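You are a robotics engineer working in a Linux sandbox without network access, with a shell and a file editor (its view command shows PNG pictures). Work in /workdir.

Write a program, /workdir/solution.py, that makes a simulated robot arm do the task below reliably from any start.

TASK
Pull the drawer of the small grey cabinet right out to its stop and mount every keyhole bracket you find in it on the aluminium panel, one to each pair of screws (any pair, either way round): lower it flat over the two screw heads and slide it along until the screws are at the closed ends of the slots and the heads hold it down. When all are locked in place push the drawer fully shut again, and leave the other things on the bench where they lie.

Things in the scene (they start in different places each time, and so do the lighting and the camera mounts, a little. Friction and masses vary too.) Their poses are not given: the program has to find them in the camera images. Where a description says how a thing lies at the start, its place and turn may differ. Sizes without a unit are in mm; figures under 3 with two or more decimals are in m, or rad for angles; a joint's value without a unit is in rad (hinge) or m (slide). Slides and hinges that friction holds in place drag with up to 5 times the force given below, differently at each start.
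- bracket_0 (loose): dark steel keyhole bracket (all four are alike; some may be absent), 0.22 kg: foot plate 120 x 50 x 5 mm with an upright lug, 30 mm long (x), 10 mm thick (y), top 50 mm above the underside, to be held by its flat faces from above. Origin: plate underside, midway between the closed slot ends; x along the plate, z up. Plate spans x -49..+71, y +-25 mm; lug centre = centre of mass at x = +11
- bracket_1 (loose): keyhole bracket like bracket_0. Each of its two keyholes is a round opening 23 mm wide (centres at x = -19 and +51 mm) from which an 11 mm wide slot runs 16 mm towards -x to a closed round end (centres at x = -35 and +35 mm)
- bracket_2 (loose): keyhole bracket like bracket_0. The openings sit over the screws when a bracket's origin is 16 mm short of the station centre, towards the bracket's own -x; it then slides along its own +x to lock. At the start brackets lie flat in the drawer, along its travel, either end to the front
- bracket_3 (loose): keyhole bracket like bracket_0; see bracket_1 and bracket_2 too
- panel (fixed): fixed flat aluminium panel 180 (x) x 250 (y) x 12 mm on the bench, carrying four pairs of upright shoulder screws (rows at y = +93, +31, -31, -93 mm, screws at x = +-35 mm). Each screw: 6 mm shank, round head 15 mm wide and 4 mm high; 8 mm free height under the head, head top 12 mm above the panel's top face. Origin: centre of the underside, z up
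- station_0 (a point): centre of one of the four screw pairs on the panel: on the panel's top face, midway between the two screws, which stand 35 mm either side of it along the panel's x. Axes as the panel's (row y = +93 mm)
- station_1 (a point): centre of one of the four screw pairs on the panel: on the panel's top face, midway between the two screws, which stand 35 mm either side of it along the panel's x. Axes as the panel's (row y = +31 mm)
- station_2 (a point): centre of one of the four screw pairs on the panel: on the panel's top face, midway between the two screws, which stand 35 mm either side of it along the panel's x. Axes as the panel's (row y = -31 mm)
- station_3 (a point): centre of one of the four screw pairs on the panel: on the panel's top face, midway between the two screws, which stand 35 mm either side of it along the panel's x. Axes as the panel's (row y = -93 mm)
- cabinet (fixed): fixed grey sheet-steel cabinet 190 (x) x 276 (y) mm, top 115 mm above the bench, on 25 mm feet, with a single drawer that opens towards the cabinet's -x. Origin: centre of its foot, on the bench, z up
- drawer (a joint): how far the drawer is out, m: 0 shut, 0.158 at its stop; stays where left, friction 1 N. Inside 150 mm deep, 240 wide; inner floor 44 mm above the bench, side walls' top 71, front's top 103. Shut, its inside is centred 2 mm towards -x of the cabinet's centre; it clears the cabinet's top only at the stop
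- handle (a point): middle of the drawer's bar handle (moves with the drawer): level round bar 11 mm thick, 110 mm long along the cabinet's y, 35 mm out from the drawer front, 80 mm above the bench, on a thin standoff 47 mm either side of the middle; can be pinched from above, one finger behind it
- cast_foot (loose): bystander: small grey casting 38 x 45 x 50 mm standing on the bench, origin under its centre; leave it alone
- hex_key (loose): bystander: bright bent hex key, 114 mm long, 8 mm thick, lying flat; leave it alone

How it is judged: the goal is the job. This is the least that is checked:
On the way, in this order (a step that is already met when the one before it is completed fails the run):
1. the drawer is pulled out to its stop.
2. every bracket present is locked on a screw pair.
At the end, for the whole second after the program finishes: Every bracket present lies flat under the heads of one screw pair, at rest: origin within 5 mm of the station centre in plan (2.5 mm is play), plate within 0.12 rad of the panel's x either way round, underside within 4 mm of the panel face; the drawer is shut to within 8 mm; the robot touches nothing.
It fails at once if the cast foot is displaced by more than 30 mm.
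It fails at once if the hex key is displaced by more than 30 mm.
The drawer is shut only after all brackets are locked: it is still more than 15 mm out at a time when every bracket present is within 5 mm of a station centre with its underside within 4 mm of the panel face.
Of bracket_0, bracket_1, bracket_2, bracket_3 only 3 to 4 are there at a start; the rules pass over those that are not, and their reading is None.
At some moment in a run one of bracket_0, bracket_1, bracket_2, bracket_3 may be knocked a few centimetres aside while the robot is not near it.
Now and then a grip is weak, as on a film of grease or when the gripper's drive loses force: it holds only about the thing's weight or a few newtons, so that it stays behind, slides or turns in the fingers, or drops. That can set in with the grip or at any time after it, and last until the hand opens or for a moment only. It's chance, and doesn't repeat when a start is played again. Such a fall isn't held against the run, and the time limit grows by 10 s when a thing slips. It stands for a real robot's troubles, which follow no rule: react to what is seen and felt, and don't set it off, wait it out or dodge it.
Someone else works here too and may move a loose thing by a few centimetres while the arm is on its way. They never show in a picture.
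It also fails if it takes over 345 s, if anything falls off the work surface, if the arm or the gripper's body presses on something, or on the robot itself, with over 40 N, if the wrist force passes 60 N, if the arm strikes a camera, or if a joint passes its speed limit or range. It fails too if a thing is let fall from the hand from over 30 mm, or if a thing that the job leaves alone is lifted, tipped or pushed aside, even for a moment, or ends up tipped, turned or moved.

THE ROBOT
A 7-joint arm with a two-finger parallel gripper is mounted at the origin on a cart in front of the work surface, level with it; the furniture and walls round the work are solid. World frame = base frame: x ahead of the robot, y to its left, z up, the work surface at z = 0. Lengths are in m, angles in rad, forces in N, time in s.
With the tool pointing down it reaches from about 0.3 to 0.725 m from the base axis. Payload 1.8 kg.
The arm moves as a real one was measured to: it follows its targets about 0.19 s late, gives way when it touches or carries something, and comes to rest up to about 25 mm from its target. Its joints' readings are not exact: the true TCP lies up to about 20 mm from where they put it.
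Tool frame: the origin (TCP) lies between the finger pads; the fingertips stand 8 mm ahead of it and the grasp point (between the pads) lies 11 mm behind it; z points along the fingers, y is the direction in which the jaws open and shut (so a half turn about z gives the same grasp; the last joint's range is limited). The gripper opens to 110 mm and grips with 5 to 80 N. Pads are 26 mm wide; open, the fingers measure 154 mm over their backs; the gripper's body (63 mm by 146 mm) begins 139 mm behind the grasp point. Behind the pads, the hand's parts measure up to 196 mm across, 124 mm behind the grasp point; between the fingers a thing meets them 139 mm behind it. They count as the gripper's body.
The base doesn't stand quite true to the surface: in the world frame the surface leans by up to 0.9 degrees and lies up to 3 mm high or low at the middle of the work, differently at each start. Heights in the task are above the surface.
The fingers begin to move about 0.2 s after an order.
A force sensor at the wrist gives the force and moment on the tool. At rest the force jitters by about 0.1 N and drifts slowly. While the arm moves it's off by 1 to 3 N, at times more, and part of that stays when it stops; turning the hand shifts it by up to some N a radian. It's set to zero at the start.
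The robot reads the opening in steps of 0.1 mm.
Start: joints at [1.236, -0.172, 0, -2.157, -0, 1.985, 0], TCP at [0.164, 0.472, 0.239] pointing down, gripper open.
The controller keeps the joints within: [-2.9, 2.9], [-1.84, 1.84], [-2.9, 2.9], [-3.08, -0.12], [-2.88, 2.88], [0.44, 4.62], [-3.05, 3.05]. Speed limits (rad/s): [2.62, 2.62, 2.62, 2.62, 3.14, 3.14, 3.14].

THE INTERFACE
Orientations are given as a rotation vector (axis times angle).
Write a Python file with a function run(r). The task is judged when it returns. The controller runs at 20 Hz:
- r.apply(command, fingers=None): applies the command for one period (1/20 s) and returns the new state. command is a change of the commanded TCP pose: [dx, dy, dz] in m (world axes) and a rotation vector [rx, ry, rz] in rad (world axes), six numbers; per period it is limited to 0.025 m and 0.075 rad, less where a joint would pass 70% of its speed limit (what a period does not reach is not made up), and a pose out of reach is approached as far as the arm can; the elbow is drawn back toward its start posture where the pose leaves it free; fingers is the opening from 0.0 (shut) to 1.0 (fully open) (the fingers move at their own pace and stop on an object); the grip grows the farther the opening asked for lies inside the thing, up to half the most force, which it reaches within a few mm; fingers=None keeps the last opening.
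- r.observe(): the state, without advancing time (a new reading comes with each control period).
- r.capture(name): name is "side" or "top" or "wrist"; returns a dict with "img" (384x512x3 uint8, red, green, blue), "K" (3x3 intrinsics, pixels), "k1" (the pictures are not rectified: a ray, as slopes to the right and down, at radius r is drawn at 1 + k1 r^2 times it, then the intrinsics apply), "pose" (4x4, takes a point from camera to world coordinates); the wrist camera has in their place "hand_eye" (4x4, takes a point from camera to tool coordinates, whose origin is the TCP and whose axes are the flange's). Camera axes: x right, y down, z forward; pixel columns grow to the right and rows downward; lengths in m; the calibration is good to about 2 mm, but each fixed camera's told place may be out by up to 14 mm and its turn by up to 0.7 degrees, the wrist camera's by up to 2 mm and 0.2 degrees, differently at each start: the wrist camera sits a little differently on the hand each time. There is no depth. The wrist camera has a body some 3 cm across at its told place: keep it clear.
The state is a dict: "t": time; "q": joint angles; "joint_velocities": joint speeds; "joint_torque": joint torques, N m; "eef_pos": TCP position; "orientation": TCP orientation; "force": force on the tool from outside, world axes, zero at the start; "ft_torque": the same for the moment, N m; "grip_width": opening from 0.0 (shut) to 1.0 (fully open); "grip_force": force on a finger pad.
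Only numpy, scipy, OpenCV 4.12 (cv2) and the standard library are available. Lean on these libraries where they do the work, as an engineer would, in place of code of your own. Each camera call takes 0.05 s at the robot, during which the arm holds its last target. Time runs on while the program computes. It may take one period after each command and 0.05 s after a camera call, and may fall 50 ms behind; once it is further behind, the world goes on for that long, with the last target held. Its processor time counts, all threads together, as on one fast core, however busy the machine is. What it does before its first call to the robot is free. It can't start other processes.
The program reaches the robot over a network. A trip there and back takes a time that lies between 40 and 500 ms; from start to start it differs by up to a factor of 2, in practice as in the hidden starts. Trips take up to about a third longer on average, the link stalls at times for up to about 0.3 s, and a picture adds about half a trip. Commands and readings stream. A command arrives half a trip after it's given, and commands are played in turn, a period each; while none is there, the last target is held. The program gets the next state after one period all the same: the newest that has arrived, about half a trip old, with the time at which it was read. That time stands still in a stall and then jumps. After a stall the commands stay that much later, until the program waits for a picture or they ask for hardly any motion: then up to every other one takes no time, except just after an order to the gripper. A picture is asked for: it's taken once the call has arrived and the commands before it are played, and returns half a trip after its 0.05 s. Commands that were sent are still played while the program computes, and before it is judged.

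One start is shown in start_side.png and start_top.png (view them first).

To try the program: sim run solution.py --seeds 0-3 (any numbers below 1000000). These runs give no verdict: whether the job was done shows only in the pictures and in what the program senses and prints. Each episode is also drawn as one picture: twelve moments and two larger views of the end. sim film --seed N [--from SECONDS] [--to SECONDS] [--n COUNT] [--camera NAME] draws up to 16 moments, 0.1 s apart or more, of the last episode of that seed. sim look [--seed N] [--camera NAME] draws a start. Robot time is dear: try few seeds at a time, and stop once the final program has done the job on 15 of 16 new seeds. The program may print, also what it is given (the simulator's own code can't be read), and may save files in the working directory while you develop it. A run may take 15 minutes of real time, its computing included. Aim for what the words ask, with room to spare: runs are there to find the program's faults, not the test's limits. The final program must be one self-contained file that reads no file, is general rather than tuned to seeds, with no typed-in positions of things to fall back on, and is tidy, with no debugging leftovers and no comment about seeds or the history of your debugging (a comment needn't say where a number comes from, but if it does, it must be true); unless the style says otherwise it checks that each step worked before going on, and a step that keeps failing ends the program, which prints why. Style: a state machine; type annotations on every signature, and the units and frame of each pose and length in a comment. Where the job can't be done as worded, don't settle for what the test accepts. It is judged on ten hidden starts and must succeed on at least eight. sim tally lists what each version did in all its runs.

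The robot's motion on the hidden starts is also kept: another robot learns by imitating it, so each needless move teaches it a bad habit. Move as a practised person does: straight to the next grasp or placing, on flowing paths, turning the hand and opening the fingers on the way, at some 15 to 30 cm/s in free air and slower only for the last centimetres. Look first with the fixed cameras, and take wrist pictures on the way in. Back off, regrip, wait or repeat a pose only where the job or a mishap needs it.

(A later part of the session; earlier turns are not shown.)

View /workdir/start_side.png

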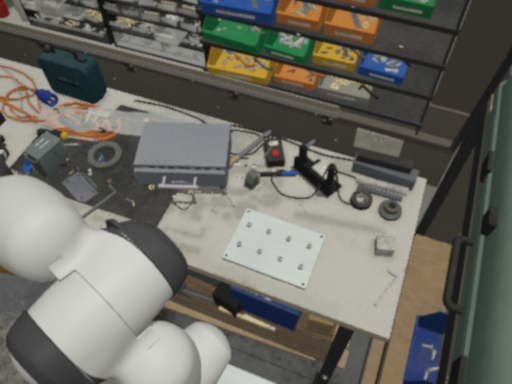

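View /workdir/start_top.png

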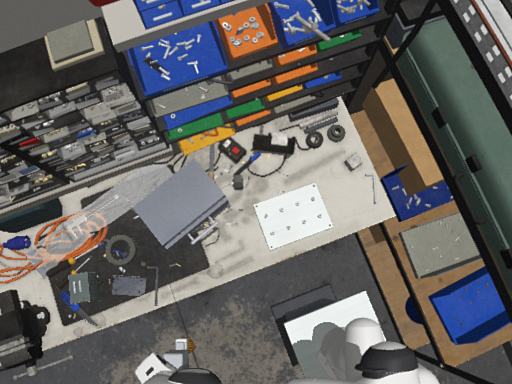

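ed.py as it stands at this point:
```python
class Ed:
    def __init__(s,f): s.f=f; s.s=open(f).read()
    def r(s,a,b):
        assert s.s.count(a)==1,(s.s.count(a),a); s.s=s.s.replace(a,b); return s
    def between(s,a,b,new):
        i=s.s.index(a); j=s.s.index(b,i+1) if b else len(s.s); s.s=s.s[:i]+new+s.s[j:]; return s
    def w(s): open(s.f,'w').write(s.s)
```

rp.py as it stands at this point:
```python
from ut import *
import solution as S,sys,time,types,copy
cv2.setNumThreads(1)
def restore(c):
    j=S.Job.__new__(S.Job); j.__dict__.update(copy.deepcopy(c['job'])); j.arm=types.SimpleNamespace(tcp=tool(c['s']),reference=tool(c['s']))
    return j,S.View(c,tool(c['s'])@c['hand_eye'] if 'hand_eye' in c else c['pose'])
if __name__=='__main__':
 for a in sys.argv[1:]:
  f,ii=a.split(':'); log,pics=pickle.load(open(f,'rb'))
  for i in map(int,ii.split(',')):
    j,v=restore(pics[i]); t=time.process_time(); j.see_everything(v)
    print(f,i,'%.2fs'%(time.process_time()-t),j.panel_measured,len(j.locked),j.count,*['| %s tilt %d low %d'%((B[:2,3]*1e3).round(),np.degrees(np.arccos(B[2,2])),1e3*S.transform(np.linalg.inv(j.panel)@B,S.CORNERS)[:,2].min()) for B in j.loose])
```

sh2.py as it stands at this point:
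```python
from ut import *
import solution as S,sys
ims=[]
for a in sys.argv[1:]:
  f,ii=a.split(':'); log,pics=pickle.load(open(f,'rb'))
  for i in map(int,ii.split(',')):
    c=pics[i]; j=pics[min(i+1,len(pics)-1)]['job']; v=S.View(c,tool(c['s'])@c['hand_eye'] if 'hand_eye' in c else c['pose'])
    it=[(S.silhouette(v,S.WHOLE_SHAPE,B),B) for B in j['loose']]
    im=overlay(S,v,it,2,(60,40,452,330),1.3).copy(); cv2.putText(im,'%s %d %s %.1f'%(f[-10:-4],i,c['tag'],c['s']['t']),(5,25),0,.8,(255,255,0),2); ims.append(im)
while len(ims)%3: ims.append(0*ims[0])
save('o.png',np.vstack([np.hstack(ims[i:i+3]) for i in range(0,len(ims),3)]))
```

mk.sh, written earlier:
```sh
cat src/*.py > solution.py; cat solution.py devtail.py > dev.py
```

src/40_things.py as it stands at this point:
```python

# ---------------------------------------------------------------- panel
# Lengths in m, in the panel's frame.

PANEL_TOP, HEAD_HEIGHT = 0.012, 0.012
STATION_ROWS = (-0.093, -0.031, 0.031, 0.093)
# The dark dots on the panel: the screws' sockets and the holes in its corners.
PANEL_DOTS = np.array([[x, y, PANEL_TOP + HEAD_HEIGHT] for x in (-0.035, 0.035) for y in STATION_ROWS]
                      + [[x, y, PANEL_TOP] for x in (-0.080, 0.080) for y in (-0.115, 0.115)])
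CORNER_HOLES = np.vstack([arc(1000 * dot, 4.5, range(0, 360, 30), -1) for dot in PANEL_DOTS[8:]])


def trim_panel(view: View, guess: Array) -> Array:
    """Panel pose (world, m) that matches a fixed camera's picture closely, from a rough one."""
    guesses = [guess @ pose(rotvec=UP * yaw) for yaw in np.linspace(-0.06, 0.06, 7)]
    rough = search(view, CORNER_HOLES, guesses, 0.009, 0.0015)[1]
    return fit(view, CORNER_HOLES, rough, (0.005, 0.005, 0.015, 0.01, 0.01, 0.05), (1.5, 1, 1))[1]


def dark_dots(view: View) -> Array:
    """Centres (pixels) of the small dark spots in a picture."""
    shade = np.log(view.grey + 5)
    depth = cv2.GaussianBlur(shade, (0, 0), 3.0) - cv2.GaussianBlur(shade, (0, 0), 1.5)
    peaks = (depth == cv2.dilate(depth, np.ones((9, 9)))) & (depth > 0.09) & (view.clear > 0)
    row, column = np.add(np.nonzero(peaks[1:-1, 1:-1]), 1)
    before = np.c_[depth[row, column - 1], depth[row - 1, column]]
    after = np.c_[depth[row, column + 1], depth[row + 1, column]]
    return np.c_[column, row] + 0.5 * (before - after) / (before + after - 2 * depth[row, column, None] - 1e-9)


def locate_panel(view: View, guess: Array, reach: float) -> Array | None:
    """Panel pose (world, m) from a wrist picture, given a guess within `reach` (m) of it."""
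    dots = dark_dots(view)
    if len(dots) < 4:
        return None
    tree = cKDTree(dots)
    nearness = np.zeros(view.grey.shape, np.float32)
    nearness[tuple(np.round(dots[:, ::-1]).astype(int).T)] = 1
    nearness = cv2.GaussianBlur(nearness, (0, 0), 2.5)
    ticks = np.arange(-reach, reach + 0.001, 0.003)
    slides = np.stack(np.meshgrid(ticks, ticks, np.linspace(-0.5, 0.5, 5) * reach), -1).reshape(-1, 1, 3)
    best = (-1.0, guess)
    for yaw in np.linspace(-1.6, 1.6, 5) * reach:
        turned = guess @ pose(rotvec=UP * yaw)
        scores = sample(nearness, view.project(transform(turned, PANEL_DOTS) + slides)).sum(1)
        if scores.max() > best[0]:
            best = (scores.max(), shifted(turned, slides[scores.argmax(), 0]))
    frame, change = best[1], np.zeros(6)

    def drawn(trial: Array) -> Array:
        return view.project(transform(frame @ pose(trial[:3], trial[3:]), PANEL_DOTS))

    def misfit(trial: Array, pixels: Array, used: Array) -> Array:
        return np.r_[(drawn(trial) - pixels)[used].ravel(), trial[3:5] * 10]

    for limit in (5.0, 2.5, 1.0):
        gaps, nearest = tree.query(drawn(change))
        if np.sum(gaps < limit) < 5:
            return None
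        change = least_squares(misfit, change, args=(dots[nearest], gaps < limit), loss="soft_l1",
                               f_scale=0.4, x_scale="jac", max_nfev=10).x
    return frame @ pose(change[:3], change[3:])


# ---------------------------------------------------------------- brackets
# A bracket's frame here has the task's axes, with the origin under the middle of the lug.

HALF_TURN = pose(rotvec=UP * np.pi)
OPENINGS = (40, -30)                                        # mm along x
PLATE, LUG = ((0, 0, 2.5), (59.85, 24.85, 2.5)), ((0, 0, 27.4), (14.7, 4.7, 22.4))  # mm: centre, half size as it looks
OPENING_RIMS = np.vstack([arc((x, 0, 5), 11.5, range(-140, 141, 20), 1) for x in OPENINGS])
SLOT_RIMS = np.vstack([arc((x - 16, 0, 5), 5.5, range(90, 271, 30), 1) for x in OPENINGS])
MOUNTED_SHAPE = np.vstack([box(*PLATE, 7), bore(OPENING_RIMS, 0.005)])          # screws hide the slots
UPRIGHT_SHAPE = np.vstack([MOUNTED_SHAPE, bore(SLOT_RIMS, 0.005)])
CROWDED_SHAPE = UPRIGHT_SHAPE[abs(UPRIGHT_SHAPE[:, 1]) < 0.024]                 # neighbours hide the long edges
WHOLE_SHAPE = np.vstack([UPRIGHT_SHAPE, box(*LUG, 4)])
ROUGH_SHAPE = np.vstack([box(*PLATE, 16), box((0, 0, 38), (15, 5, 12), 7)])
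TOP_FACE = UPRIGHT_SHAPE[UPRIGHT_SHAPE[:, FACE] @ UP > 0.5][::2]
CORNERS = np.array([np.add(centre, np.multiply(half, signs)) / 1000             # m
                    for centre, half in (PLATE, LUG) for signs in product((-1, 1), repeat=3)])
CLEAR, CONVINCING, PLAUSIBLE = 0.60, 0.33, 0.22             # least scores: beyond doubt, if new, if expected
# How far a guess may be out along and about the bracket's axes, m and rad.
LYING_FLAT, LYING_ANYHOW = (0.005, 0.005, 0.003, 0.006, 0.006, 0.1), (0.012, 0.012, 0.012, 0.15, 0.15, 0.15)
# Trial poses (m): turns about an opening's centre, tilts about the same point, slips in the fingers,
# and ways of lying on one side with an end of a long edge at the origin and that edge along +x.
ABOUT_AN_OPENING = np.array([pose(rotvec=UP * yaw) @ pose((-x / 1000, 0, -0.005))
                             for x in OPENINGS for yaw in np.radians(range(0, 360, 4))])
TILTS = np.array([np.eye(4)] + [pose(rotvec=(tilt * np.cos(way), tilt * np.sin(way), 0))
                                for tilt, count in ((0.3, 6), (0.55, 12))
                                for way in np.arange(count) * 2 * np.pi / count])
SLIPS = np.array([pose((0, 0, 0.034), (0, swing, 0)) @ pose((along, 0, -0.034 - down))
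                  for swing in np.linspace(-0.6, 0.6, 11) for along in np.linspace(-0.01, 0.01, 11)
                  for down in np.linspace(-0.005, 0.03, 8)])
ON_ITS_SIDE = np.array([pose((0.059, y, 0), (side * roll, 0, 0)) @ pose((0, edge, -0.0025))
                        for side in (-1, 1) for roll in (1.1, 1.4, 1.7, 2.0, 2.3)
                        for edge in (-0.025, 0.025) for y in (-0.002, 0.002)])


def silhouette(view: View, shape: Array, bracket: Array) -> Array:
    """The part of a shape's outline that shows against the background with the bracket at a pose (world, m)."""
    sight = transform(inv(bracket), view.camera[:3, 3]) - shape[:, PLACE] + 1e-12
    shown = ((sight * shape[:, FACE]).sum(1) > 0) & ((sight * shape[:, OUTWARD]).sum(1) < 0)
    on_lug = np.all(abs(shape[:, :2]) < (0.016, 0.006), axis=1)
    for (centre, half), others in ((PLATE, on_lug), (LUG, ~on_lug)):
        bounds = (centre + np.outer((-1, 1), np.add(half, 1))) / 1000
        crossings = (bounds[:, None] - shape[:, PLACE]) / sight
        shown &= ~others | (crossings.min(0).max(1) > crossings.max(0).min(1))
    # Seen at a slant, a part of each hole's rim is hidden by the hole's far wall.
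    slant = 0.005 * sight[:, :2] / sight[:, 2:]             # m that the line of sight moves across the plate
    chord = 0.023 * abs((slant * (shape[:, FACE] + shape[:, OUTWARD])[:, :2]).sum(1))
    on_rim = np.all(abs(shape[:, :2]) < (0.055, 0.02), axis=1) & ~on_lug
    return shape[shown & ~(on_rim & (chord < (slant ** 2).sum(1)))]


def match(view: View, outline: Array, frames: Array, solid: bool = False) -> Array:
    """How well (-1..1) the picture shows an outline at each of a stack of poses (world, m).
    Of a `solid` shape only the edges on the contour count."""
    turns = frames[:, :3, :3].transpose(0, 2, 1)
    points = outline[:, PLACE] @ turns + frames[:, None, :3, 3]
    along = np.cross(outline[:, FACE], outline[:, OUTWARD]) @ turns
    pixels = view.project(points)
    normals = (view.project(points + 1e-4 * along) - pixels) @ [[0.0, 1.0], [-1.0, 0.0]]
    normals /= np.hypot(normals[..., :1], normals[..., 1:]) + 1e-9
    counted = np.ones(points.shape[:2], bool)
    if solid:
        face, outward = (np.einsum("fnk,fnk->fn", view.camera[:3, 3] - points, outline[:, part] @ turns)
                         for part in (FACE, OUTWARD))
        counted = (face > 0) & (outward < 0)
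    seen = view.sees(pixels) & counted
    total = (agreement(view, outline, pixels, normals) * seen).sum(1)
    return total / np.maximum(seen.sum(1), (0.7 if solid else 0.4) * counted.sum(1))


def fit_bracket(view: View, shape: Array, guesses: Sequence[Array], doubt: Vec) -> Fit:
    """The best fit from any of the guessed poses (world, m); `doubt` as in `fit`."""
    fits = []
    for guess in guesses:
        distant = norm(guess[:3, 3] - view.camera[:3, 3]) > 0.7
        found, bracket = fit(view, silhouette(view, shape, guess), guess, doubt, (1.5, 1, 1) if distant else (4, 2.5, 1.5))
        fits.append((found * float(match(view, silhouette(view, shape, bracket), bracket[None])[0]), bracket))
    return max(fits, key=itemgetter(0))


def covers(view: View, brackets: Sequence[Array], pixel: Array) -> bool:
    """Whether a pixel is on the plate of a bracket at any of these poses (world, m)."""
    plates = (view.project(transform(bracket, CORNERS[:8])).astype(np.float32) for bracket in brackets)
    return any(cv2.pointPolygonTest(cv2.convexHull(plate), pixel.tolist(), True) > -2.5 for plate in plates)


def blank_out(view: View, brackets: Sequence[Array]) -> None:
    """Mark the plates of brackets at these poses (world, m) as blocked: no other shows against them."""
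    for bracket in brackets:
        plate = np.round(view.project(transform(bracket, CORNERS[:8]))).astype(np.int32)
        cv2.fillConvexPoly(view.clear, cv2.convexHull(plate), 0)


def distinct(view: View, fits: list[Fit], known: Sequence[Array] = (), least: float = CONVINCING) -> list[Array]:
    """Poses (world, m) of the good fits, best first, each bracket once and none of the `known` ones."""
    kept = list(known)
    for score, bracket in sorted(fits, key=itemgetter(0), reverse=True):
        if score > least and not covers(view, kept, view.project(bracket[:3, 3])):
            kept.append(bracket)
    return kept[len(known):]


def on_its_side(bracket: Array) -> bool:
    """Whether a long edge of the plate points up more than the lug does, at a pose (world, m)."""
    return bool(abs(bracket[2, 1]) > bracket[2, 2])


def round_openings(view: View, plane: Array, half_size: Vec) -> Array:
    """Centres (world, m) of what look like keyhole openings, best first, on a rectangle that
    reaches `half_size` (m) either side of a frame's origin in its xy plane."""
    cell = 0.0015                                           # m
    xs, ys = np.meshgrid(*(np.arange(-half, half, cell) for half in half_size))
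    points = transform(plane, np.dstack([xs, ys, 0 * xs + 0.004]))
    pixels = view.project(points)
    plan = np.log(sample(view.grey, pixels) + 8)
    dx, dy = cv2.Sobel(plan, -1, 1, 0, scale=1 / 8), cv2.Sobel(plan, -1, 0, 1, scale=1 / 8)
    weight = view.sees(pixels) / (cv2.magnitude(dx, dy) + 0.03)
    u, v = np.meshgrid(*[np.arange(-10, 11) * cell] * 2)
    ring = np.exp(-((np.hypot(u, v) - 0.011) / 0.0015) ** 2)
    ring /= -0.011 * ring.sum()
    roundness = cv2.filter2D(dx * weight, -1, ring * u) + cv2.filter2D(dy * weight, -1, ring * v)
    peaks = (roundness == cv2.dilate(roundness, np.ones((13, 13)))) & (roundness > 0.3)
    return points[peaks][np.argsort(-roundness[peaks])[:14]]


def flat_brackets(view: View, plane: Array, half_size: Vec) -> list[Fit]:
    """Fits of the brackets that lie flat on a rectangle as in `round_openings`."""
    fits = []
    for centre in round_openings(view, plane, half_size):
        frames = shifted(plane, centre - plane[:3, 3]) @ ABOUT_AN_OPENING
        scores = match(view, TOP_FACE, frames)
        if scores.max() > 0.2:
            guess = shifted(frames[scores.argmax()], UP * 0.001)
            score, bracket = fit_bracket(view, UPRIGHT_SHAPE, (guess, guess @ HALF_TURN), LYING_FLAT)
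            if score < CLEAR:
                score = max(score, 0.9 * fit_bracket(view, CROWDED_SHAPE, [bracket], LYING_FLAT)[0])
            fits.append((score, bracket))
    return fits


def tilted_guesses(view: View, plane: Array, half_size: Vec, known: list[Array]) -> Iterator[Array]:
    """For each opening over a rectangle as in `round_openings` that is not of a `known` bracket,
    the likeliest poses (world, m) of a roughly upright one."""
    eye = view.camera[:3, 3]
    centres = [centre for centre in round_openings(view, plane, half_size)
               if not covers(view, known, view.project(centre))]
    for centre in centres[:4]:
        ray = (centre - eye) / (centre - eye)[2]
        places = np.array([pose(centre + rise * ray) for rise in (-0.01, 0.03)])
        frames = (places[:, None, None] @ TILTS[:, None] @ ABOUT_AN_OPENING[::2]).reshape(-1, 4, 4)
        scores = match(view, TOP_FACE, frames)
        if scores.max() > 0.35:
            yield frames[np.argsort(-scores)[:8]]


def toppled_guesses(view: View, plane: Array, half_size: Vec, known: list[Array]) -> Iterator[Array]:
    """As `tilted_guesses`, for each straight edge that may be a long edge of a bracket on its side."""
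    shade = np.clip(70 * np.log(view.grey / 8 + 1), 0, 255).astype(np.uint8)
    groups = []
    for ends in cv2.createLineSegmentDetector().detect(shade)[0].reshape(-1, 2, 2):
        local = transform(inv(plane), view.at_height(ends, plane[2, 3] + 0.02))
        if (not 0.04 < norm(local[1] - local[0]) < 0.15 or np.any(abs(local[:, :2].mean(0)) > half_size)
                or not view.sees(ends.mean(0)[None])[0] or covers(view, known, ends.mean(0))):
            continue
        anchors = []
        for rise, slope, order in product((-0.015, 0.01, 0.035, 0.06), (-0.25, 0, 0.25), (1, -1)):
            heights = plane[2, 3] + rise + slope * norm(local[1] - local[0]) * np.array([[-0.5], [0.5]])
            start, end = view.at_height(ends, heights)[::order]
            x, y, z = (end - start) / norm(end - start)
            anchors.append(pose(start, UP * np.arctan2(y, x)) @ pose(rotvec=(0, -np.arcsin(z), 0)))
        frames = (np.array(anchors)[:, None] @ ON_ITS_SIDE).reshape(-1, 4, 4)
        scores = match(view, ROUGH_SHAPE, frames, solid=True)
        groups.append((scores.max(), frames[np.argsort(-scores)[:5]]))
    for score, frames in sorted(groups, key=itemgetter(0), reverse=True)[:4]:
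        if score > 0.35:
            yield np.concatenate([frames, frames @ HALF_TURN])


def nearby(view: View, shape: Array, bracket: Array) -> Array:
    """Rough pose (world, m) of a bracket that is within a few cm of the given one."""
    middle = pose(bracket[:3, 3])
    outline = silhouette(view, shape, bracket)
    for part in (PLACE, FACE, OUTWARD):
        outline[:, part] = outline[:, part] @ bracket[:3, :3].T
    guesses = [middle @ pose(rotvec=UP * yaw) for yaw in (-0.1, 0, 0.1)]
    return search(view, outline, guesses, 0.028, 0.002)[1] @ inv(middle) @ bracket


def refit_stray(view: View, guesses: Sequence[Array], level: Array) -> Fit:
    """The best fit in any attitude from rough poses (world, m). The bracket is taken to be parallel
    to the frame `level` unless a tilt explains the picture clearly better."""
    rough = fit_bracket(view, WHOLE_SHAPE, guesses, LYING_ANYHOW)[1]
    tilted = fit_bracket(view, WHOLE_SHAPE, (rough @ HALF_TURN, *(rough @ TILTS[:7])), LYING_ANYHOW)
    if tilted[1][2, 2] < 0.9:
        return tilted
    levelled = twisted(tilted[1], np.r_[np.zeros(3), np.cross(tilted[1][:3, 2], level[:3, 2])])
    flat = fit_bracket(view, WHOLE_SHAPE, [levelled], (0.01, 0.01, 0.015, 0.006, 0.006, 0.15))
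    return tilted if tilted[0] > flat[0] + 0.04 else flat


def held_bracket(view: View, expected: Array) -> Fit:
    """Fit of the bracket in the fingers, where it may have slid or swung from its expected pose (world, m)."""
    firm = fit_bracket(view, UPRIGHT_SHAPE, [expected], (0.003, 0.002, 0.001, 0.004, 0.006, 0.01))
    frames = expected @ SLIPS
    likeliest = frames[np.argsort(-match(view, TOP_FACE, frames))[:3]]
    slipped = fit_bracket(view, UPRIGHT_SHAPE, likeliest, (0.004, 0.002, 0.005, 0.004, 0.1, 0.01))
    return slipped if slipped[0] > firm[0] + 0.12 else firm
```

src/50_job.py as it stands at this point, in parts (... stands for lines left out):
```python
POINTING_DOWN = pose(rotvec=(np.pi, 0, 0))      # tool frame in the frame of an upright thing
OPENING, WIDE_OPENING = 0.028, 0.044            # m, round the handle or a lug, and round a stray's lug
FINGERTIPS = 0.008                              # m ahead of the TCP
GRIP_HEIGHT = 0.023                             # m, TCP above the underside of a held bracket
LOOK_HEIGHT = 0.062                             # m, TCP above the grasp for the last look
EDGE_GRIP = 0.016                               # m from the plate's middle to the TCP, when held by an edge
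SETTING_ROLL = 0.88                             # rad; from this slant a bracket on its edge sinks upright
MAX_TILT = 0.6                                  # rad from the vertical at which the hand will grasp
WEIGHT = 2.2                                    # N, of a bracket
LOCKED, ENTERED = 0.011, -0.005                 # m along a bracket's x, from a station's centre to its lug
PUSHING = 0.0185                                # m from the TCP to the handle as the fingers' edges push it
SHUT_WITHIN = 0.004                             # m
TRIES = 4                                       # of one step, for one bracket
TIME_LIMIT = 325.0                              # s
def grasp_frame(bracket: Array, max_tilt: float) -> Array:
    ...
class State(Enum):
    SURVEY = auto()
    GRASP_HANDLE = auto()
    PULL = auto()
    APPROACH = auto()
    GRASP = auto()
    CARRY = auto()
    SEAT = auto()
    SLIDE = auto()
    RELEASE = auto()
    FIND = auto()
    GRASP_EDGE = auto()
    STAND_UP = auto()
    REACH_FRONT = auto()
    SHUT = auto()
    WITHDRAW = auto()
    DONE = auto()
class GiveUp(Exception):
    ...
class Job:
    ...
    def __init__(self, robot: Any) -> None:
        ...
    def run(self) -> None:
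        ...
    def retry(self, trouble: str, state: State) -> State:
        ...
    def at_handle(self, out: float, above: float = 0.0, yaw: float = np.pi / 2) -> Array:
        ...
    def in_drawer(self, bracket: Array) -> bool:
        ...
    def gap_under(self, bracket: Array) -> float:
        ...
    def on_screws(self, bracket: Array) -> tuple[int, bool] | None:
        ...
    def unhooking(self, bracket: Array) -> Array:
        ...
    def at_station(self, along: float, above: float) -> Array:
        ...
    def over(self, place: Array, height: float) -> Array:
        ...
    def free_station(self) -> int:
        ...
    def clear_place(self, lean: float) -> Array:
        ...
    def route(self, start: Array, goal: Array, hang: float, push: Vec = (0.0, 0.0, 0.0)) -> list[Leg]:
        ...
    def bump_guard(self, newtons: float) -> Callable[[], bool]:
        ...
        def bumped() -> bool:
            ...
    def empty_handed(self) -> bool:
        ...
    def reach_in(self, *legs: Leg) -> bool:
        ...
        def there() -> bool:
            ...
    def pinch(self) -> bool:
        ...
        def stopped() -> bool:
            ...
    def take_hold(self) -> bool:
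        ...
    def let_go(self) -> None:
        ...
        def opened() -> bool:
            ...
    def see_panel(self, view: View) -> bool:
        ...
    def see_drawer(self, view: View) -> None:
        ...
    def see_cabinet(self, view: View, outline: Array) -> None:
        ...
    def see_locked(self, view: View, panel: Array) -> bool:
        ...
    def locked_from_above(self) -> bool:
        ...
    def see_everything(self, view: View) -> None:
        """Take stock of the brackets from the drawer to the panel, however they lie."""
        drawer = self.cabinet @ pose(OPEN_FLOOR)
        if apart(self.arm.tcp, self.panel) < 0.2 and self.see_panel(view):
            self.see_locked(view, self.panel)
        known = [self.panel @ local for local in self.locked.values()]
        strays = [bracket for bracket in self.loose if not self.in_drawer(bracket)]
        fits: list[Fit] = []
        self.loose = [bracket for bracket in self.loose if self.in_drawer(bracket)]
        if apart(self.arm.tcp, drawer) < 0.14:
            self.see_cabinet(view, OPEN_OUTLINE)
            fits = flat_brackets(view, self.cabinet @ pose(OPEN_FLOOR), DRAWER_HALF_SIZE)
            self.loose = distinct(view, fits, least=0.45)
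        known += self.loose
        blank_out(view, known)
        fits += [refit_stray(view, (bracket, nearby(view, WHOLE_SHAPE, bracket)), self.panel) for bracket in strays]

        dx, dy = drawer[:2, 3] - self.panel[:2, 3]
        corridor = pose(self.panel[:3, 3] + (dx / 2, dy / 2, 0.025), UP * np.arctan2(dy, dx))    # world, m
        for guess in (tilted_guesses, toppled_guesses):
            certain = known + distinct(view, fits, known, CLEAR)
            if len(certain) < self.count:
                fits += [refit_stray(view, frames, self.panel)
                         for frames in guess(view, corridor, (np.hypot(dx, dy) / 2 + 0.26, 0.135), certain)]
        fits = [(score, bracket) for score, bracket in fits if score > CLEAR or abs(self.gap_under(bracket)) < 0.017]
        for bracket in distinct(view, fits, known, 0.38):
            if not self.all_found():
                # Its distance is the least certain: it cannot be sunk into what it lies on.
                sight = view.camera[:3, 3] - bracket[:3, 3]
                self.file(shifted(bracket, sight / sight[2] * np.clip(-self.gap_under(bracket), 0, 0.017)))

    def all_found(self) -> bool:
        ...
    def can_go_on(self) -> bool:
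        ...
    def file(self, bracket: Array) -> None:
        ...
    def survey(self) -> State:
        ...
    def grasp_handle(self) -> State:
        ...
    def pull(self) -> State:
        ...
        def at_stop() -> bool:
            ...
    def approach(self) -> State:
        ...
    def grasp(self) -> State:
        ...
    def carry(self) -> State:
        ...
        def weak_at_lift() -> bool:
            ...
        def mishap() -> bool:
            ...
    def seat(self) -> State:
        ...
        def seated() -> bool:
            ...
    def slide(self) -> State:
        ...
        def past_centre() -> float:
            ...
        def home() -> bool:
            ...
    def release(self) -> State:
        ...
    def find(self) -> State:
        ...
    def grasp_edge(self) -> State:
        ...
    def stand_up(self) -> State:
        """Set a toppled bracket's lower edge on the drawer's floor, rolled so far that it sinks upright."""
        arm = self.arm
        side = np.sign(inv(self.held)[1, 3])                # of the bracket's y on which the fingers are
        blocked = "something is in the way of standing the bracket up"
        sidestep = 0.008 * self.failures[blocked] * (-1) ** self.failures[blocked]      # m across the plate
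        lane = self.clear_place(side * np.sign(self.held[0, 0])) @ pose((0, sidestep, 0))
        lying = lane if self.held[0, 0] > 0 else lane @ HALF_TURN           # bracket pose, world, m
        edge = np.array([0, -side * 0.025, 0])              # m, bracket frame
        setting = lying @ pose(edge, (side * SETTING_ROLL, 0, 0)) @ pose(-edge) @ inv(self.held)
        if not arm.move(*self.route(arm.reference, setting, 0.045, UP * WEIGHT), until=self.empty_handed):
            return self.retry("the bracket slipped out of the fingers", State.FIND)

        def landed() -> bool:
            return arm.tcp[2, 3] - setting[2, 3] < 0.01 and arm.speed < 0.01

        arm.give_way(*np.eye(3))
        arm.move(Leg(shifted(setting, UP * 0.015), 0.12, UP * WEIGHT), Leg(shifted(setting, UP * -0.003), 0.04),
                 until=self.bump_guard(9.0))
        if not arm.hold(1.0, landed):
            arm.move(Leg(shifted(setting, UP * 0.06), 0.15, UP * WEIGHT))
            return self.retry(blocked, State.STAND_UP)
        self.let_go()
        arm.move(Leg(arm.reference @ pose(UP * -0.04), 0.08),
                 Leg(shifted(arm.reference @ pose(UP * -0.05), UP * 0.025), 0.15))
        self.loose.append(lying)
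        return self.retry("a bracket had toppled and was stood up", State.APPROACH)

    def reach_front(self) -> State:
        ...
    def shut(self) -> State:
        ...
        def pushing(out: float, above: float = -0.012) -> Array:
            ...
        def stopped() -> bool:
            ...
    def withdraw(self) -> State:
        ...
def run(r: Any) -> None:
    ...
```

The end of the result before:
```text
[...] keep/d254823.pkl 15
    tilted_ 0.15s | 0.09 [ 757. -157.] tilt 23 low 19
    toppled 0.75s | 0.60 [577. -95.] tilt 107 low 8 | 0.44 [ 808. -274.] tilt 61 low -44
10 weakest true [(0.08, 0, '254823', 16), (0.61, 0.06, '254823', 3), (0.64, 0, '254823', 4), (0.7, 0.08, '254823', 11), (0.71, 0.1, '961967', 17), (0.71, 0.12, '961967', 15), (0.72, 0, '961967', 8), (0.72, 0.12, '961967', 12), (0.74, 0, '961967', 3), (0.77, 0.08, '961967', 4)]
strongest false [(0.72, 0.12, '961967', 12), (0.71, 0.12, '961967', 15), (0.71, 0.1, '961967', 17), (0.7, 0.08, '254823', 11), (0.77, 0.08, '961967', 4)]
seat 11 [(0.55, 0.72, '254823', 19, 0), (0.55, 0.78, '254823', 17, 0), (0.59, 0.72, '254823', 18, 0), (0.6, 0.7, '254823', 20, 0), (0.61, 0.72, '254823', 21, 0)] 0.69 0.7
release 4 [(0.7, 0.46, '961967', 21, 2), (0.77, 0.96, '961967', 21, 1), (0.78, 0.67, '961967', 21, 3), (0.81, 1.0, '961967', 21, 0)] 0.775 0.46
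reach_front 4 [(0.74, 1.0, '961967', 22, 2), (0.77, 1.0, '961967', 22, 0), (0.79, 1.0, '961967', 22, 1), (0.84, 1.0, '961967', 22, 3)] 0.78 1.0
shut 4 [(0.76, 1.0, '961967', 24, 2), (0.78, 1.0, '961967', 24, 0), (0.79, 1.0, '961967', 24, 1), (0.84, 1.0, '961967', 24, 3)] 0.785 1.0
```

```bash
cd /workdir; python3 - <<'E'
from ed import *
e=Ed('src/50_job.py')
e.r("abs(y.mean()) < 0.138","abs(y.mean()) < 0.15")
e.r("for place in (between, drawer, panel))]","for place in places)]")
e.r("        vantages = [","        places = sorted((between, drawer, panel), key=partial(apart, arm.tcp))\n        vantages = [").w()
Ed('src/00_head.py').r("from itertools","from functools import partial\nfrom itertools").w()
e=Ed('src/40_things.py')
e.r('''    if tilted[1][2, 2] < 0.9:
''','''    # A contour fits nearly as well with near and far swapped. Of the two, a half-toppled pose is the less likely.
    sight = tilted[1][:3, 3] - view.camera[:3, 3]
    mirrored = tilted[1].copy()
    mirrored[:3, :3] = (np.eye(3) - 2 * np.outer(sight, sight) / (sight @ sight)) @ mirrored[:3, :3] * (1, -1, 1)
    rivals = (tilted, fit_bracket(view, WHOLE_SHAPE, mirrored @ TILTS[:7], LYING_ANYHOW))
    tilted = rivals[np.argmax([score * (0.75 if 0.1 < bracket[2, 2] < 0.65 else 1) for score, bracket in rivals])]
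    if tilted[1][2, 2] < 0.9:
''').w()
E
sh mk.sh; cat > a10.py <<'E'
from rp import *
f,i=sys.argv[1].split(':'); log,pics=pickle.load(open(f,'rb')); j,v=restore(pics[int(i)])
rs=S.refit_stray
def w(v,g,l):
    s,B=rs(v,g,l); print(len(g),'%.2f %.2f'%(S.match(v,S.ROUGH_SHAPE,np.array(g[:1]),True)[0],s),B[:3,3],int(np.degrees(np.arccos(B[2,2]))),round(j.gap_under(B),3)); return s,B
S.refit_stray=w; j.see_everything(v)
E
python3 a10.py keep/d254823.pkl:15;  python3 a10.py keep/a437206.pkl:15; python3 a10.py keep/d254823.pkl:12
```

```text
10 0.52 0.37 [ 0.5749 -0.0936  0.0444] 101 -0.006
2 -0.11 0.78 [0.5564 0.0303 0.0297] 21 -0.002
10 0.53 0.45 [ 0.5709 -0.0195  0.0445] 65 -0.002
10 0.50 0.46 [ 0.571  -0.0195  0.0444] 65 -0.002
10 0.36 0.29 [0.5585 0.1611 0.1228] 41 0.092
10 0.36 0.15 [0.5573 0.2261 0.0148] 118 -0.077
```

```bash
cd /workdir; python3 - <<'E'
from ed import *
e=Ed('src/40_things.py')
e.r("def refit_stray(",'''def polish(view: View, guesses: Sequence[Array]) -> Fit:
    """The best fit from rough poses (world, m), shaken in tilt and distance for as long as that helps."""
    best = fit_bracket(view, WHOLE_SHAPE, guesses, LYING_ANYHOW)
    while best[0] > 0.15:
        score, bracket = best
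        sight = bracket[:3, 3] - view.camera[:3, 3]
        trials = (bracket @ HALF_TURN, *(bracket @ TILTS[:7]), *(shifted(bracket, sight * k) for k in (-0.04, 0.04)))
        best = max(best, fit_bracket(view, WHOLE_SHAPE, trials, LYING_ANYHOW), key=itemgetter(0))
        if best[0] < score + 0.02:
            break
    return best


def refit_stray(''')
e.between("    rough = fit_bracket(view, WHOLE_SHAPE, guesses","    # A contour","    tilted = polish(view, guesses)\n")
e.r("fit_bracket(view, WHOLE_SHAPE, mirrored @ TILTS[:7], LYING_ANYHOW)","polish(view, [mirrored])")
e.w()
E
sh mk.sh; OMP_NUM_THREADS=1 python3 rp.py keep/d254823.pkl:7,12,13,15 keep/a437206.pkl:5,8,12,15 keep/a164679.pkl:10,11,19,21 keep/c84354.pkl:11,12,13,14,16 keep/a280197.pkl:7 keep/c254823.pkl:5,7 | sed 's/| \[[^|]*tilt [01] low [45][0-9]//g'
```

```text
keep/d254823.pkl 7 0.79s True 0 4   | [ 627. -212.] tilt 178 low -28
keep/d254823.pkl 12 0.61s True 1 4  
keep/d254823.pkl 13 0.27s True 1 4   | [582. -92.] tilt 107 low 12
keep/d254823.pkl 15 0.74s True 1 4   | [577. -94.] tilt 106 low 12
keep/a437206.pkl 5 0.98s True 0 3   | [572. -20.] tilt 115 low 11
keep/a437206.pkl 8 0.89s True 0 3   | [572. -17.] tilt 114 low 11
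keep/a437206.pkl 12 0.83s True 1 3 | [557.  28.] tilt 20 low 11
keep/a437206.pkl 15 0.80s True 1 3 | [556.  30.] tilt 21 low 11 | [571. -20.] tilt 65 low 11
keep/a164679.pkl 10 0.26s True 1 4   | [522. 304.] tilt 118 low 45
keep/a164679.pkl 11 0.35s True 1 4   | [525. 307.] tilt 115 low 45
keep/a164679.pkl 19 1.13s True 2 4 | [520. 308.] tilt 115 low 53 | [532. 276.] tilt 114 low 52
keep/a164679.pkl 21 1.39s True 2 4 | [525. 311.] tilt 115 low 52
keep/c84354.pkl 11 0.62s True 1 4 | [ 559. -133.] tilt 113 low 11
keep/c84354.pkl 12 1.17s True 1 4 | [ 565. -127.] tilt 117 low 12 
keep/c84354.pkl 13 1.52s True 1 4  
keep/c84354.pkl 14 0.98s True 1 4   | [517. 456.] tilt 105 low 61
keep/c84354.pkl 16 1.21s True 1 4  | [ 565. -126.] tilt 117 low 12
keep/a280197.pkl 7 0.34s True 1 4   | [502.  31.] tilt 14 low 11
keep/c254823.pkl 5 0.56s True 0 4   | [ 618. -228.] tilt 119 low 2
keep/c254823.pkl 7 0.48s True 0 4    | [ 617. -232.] tilt 120 low 0
```

```bash
cd /workdir; python3 - <<'E'
from ed import *
e=Ed('src/40_things.py')
e.r("Of the two, a half-toppled pose is the less likely.","Favour a pose that is stable.")
e.r("    tilted = rivals[np.argmax([score * (0.75 if 0.1 < bracket[2, 2] < 0.65 else 1) for score, bracket in rivals])]","    tilted = rivals[np.argmax([score * (1 if bracket[2, 2] > 0.65 or -0.7 < bracket[2, 2] < 0.1 else 0.7)\n                               for score, bracket in rivals])]").w()
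e=Ed('src/50_job.py')
e.r("known, 0.38)","known, 0.44)")
e.r('''        if not arm.move(*self.route(arm.reference, setting, 0.045, UP * WEIGHT), until=self.empty_handed):
            return self.retry("the bracket slipped out of the fingers", State.FIND)

        def landed''','''        taken_at, bumped = arm.reference, self.bump_guard(14.0)             # TCP pose, world, m

        def mishap() -> bool:
            return self.empty_handed() or bumped()

        if not arm.move(*self.route(taken_at, setting, 0.045, UP * WEIGHT), until=mishap):
            if self.empty_handed():
                return self.retry("the bracket slipped out of the fingers", State.FIND)
            arm.move(Leg(taken_at, 0.15))
            self.let_go()
            return self.retry("the toppled bracket is stuck", State.FIND)

        def landed''')
e.w()
E
sh mk.sh; OMP_NUM_THREADS=1 python3 rp.py keep/d254823.pkl:7,13,15 keep/a437206.pkl:5,8,12 keep/a164679.pkl:10,11,19,21 keep/c84354.pkl:11,14 keep/b84354.pkl:6,8 keep/c254823.pkl:5,7 | sed 's/| \[[^|]*tilt [01] low [45][0-9]//g'; time sim run drop.py --seeds 9,14,15,16 | grep -v " st "
```

```text
keep/d254823.pkl 7 0.74s True 0 4   | [ 625. -219.] tilt 2 low 0
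keep/d254823.pkl 13 0.25s True 1 4   | [582. -92.] tilt 107 low 12
keep/d254823.pkl 15 0.73s True 1 4   | [577. -94.] tilt 106 low 12
keep/a437206.pkl 5 1.00s True 0 3   | [572. -20.] tilt 115 low 11
keep/a437206.pkl 8 1.01s True 0 3   | [572. -17.] tilt 114 low 11
keep/a437206.pkl 12 0.92s True 1 3 | [557.  28.] tilt 20 low 11
keep/a164679.pkl 10 0.30s True 1 4   | [522. 304.] tilt 118 low 45
keep/a164679.pkl 11 0.38s True 1 4   | [525. 307.] tilt 115 low 45
keep/a164679.pkl 19 1.16s True 2 4 | [520. 308.] tilt 115 low 53 | [532. 276.] tilt 114 low 52
keep/a164679.pkl 21 1.42s True 2 4 | [525. 311.] tilt 115 low 52
keep/c84354.pkl 11 0.63s True 1 4 | [ 559. -133.] tilt 113 low 11
keep/c84354.pkl 14 1.05s True 1 4   | [517. 456.] tilt 105 low 61
keep/b84354.pkl 6 0.88s True 0 4    | [ 532. -129.] tilt 112 low 11
keep/b84354.pkl 8 1.50s True 0 4   | [502. 429.] tilt 0 low 60 | [ 528. -136.] tilt 112 low 11
keep/c254823.pkl 5 0.62s True 0 4   | [ 618. -228.] tilt 119 low 2
keep/c254823.pkl 7 0.49s True 0 4    | [ 617. -232.] tilt 120 low 0
seed 9: ran (37.04 s, 2.11 s of it while the program computed)
  peaks (forces smoothed over 0.04 s; joint_speed as a share of its limit): {'wrist_N': 41.53, 'joint_speed': 0.7}
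  printed:
    7.8 pull drawn 156.5 loose 4 cab moved [ 12.4 -15.2   9.5 -17.6  21.1  44.8]
       inject 32 pic 5
    14.1 s: the bracket slipped out of the fingers
    24.0 s: a bracket had toppled and was stood up
    29.4 s: the bracket caught on something
    30.8 s: the bracket caught on something
    32.3 s: the bracket caught on something
    33.8 s: the bracket caught on something
    GAVE UP the bracket caught on something
    data/run_254823.pkl
seed 14: ran (74.97 s, 2.95 s of it while the program computed)
  peaks (forces smoothed over 0.04 s; joint_speed as a share of its limit): {'wrist_N': 13.07, 'joint_speed': 0.66}; upsets: ['bracket_3 knocked at 49.2 s']
  printed:
    7.8 pull drawn 158.5 loose 3 cab moved [ 23.  -10.7   7.4 -10.1  -7.6  13.8]
    12.7 s: the grip went weak
       inject 29 pic 5
    14.5 s: the grip went weak
       inject 23 pic 7
    27.3 s: the bracket slipped out of the fingers
    39.2 s: a bracket had toppled and was stood up
       inject 38 pic 12
    54.9 s: the bracket slipped out of the fingers
          locked 1:[0.9 3.2 0.9] 2:[ 1.3 -1.9 -0.3] 3:[ 1.3 -0.1 -1.7] loose 0 of 3
    72.8 shut drawn -1.0 loose 0
          locked 1:[ 1.   2.6 -0.7] 2:[ 0.7 -1.6 -2.4] 3:[ 1.7 -0.8 -3.2] loose 0 of 3
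    done: 3 brackets locked, drawer shut
    data/run_966313.pkl
seed 15: ran (41.72 s, 1.78 s of it while the program computed)
  peaks (forces smoothed over 0.04 s; joint_speed as a share of its limit): {'wrist_N': 31.33, 'joint_speed': 0.35}
  printed:
    8.7 pull drawn 156.8 loose 4 cab moved [17.7 -5.4 13.2  5.6  2.4 48.6]
       inject 37 pic 5
    15.4 s: the bracket slipped out of the fingers
    28.3 s: the openings did not go over the screw heads
    31.2 s: the openings did not go over the screw heads
    34.1 s: the openings did not go over the screw heads
    36.9 s: the openings did not go over the screw heads
    GAVE UP the openings did not go over the screw heads held -0.01 [-2.3 -3.2 -0. ] 0.00 pan [-0.9  2.7 -0.5] at heads [ 5.5 -1.8] low 44.7 held 0.01 [-2.6  3.1  0. ] 0.00 pan [ 0.  -0.2  0.2] at heads [ 5.2 -1.4] low 44.4 held -0.02 [-2.5 -0.9 -0. ] -0.00 pan [-0.  -0.1 -0.1] at heads [ 5.3 -1.5] low 44.6 held -0.01 [-2.4 -1.6 -0. ] -0.00 pan [-0.1 -0.  -0.1] at heads [ 5.2 -1.5] low 44.8 held -0.02 [-2.3 -1.  -0. ] 0.00
    data/run_120507.pkl
seed 16: ran (113.67 s, 19.12 s of it while the program computed)
  peaks (forces smoothed over 0.04 s; joint_speed as a share of its limit): {'wrist_N': 15.22, 'joint_speed': 0.61}
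  printed:
    7.2 pull drawn 155.7 loose 3 cab moved [ 11.   -1.1  14.5 -13.3  13.6   7.1]
       inject 24 pic 5
    12.9 s: the bracket slipped out of the fingers
       inject 20 pic 9
    29.8 s: the bracket slipped out of the fingers
    35.7 s: the bracket is not where it was
    39.3 s: the bracket is not where it was
    49.8 s: a bracket is nowhere to be seen
    64.3 s: the bracket is not where it was
    70.5 s: the bracket slipped out of the fingers
    81.6 s: a bracket had toppled and was stood up
       inject 25 pic 24
    86.8 s: the bracket slipped out of the fingers
    96.9 s: a bracket had toppled and was stood up
          locked 1:[ 1.2 -2.   0.7] 2:[1.7 1.6 0.9] 3:[ 1.4 -1.3  0.3] loose 0 of 3
    111.7 shut drawn -3.0 loose 0
          locked 1:[ 2.1 -1.4  1. ] 2:[ 0.8  2.2 -0.1] 3:[ 1.9 -0.1 -0.5] loose 0 of 3
    done: 3 brackets locked, drawer shut
    data/run_29946.pkl
seed 9 drawn, picture: /workdir/pics/film_38_9.png
seed 14 drawn, picture: /workdir/pics/film_38_14.png
seed 15 drawn, picture: /workdir/pics/film_38_15.png
seed 16 drawn, picture: /workdir/pics/film_38_16.png
4 run

real	3m24.956s
user	0m0.033s
sys	0m0.009s
```

```bash
cd /workdir; for f in 254823 120507 29946; do cp data/run_$f.pkl keep/e$f.pkl; done; python3 sh2.py keep/e254823.pkl:7 keep/e120507.pkl:5,6,7,8,9 keep/e29946.pkl:9,10,11,12,13,18; python3 - <<'E'
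from rp import *
for f in ('254823','120507','29946'):
    log,pics=pickle.load(open('keep/e%s.pkl'%f,'rb')); print([(i,c['tag'],round(c['s']['t'],1)) for i,c in enumerate(pics)])
    j=pics[-1]['job']; L=np.linalg.inv(j['panel'])@j['target']; print(L)
    v=np.array([abs(l['joint_velocities'])/[2.62,2.62,2.62,2.62,3.14,3.14,3.14] for l in log]); k=v.max(1).argmax(); print(log[k]['t'],log[k]['tag'],v[k],log[k]['q'])
E
```

View /workdir/o.png

```text
[(0, 'survey', 0.2), (1, 'survey', 0.4), (2, 'grasp_handle', 3.4), (3, 'pull', 7.8), (4, 'approach', 10.2), (5, 'find', 15.4), (6, 'approach', 16.9), (7, 'approach', 25.9), (8, 'end', 35.5), (9, 'end', 35.7)]
[[-1.     -0.0012 -0.0007 -0.0124]
 [ 0.0012 -1.      0.0001 -0.0642]
 [-0.0007  0.0001  1.      0.012 ]
 [ 0.      0.      0.      1.    ]]
24.825 approach [0.2664 0.0087 0.0185 0.1371 0.6214 0.0078 0.6725] [ 0.1122  0.1498 -0.1055 -2.1743 -0.4264  2.3492  0.0156]
[(0, 'survey', 0.2), (1, 'survey', 0.5), (2, 'grasp_handle', 3.5), (3, 'pull', 8.7), (4, 'approach', 11.3), (5, 'find', 16.8), (6, 'approach', 19.5), (7, 'seat', 25.7), (8, 'seat', 28.8), (9, 'seat', 31.6), (10, 'seat', 34.5), (11, 'seat', 37.3), (12, 'end', 40.1), (13, 'end', 40.3)]
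[[ 0.9603 -0.279  -0.0009  0.0018]
 [ 0.279   0.9602 -0.0166  0.3538]
 [ 0.0055  0.0157  0.9999  0.0518]
 [ 0.      0.      0.      1.    ]]
10.4583 approach [0.0269 0.0839 0.0419 0.1124 0.013  0.0245 0.3526] [ 0.6137  0.1162 -0.0913 -2.0682  0.0135  2.1881 -0.2164]
[(0, 'survey', 0.1), (1, 'survey', 0.3), (2, 'grasp_handle', 3.1), (3, 'pull', 7.2), (4, 'approach', 9.6), (5, 'find', 13.8), (6, 'approach', 16.1), (7, 'seat', 21.3), (8, 'approach', 26.8), (9, 'find', 30.6), (10, 'find', 32.8), (11, 'approach', 35.7), (12, 'approach', 39.3), (13, 'find', 41.3), (14, 'find', 44.0), (15, 'find', 47.0), (16, 'find', 49.8), (17, 'approach', 53.4), (18, 'seat', 59.6), (19, 'approach', 64.3), (20, 'approach', 67.2), (21, 'find', 71.6), (22, 'approach', 73.8), (23, 'approach', 83.4), (24, 'find', 88.0), (25, 'approach', 90.1), (26, 'approach', 98.6), (27, 'seat', 102.7), (28, 'release', 105.5), (29, 'reach_front', 108.2), (30, 'shut', 111.7), (31, 'shut', 111.9), (32, 'end', 112.1), (33, 'end', 112.2)]
[[-1.     -0.0034  0.0001  0.1378]
 [ 0.0034 -0.9999 -0.0114  0.3573]
 [ 0.0002 -0.0114  0.9999  0.0467]
 [ 0.      0.      0.      1.    ]]
77.95 stand_up [0.3263 0.0655 0.1013 0.0595 0.46   0.0067 0.6051] [ 0.1503  0.1793  0.1576 -1.8831 -0.051   2.0194 -0.0645]
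```

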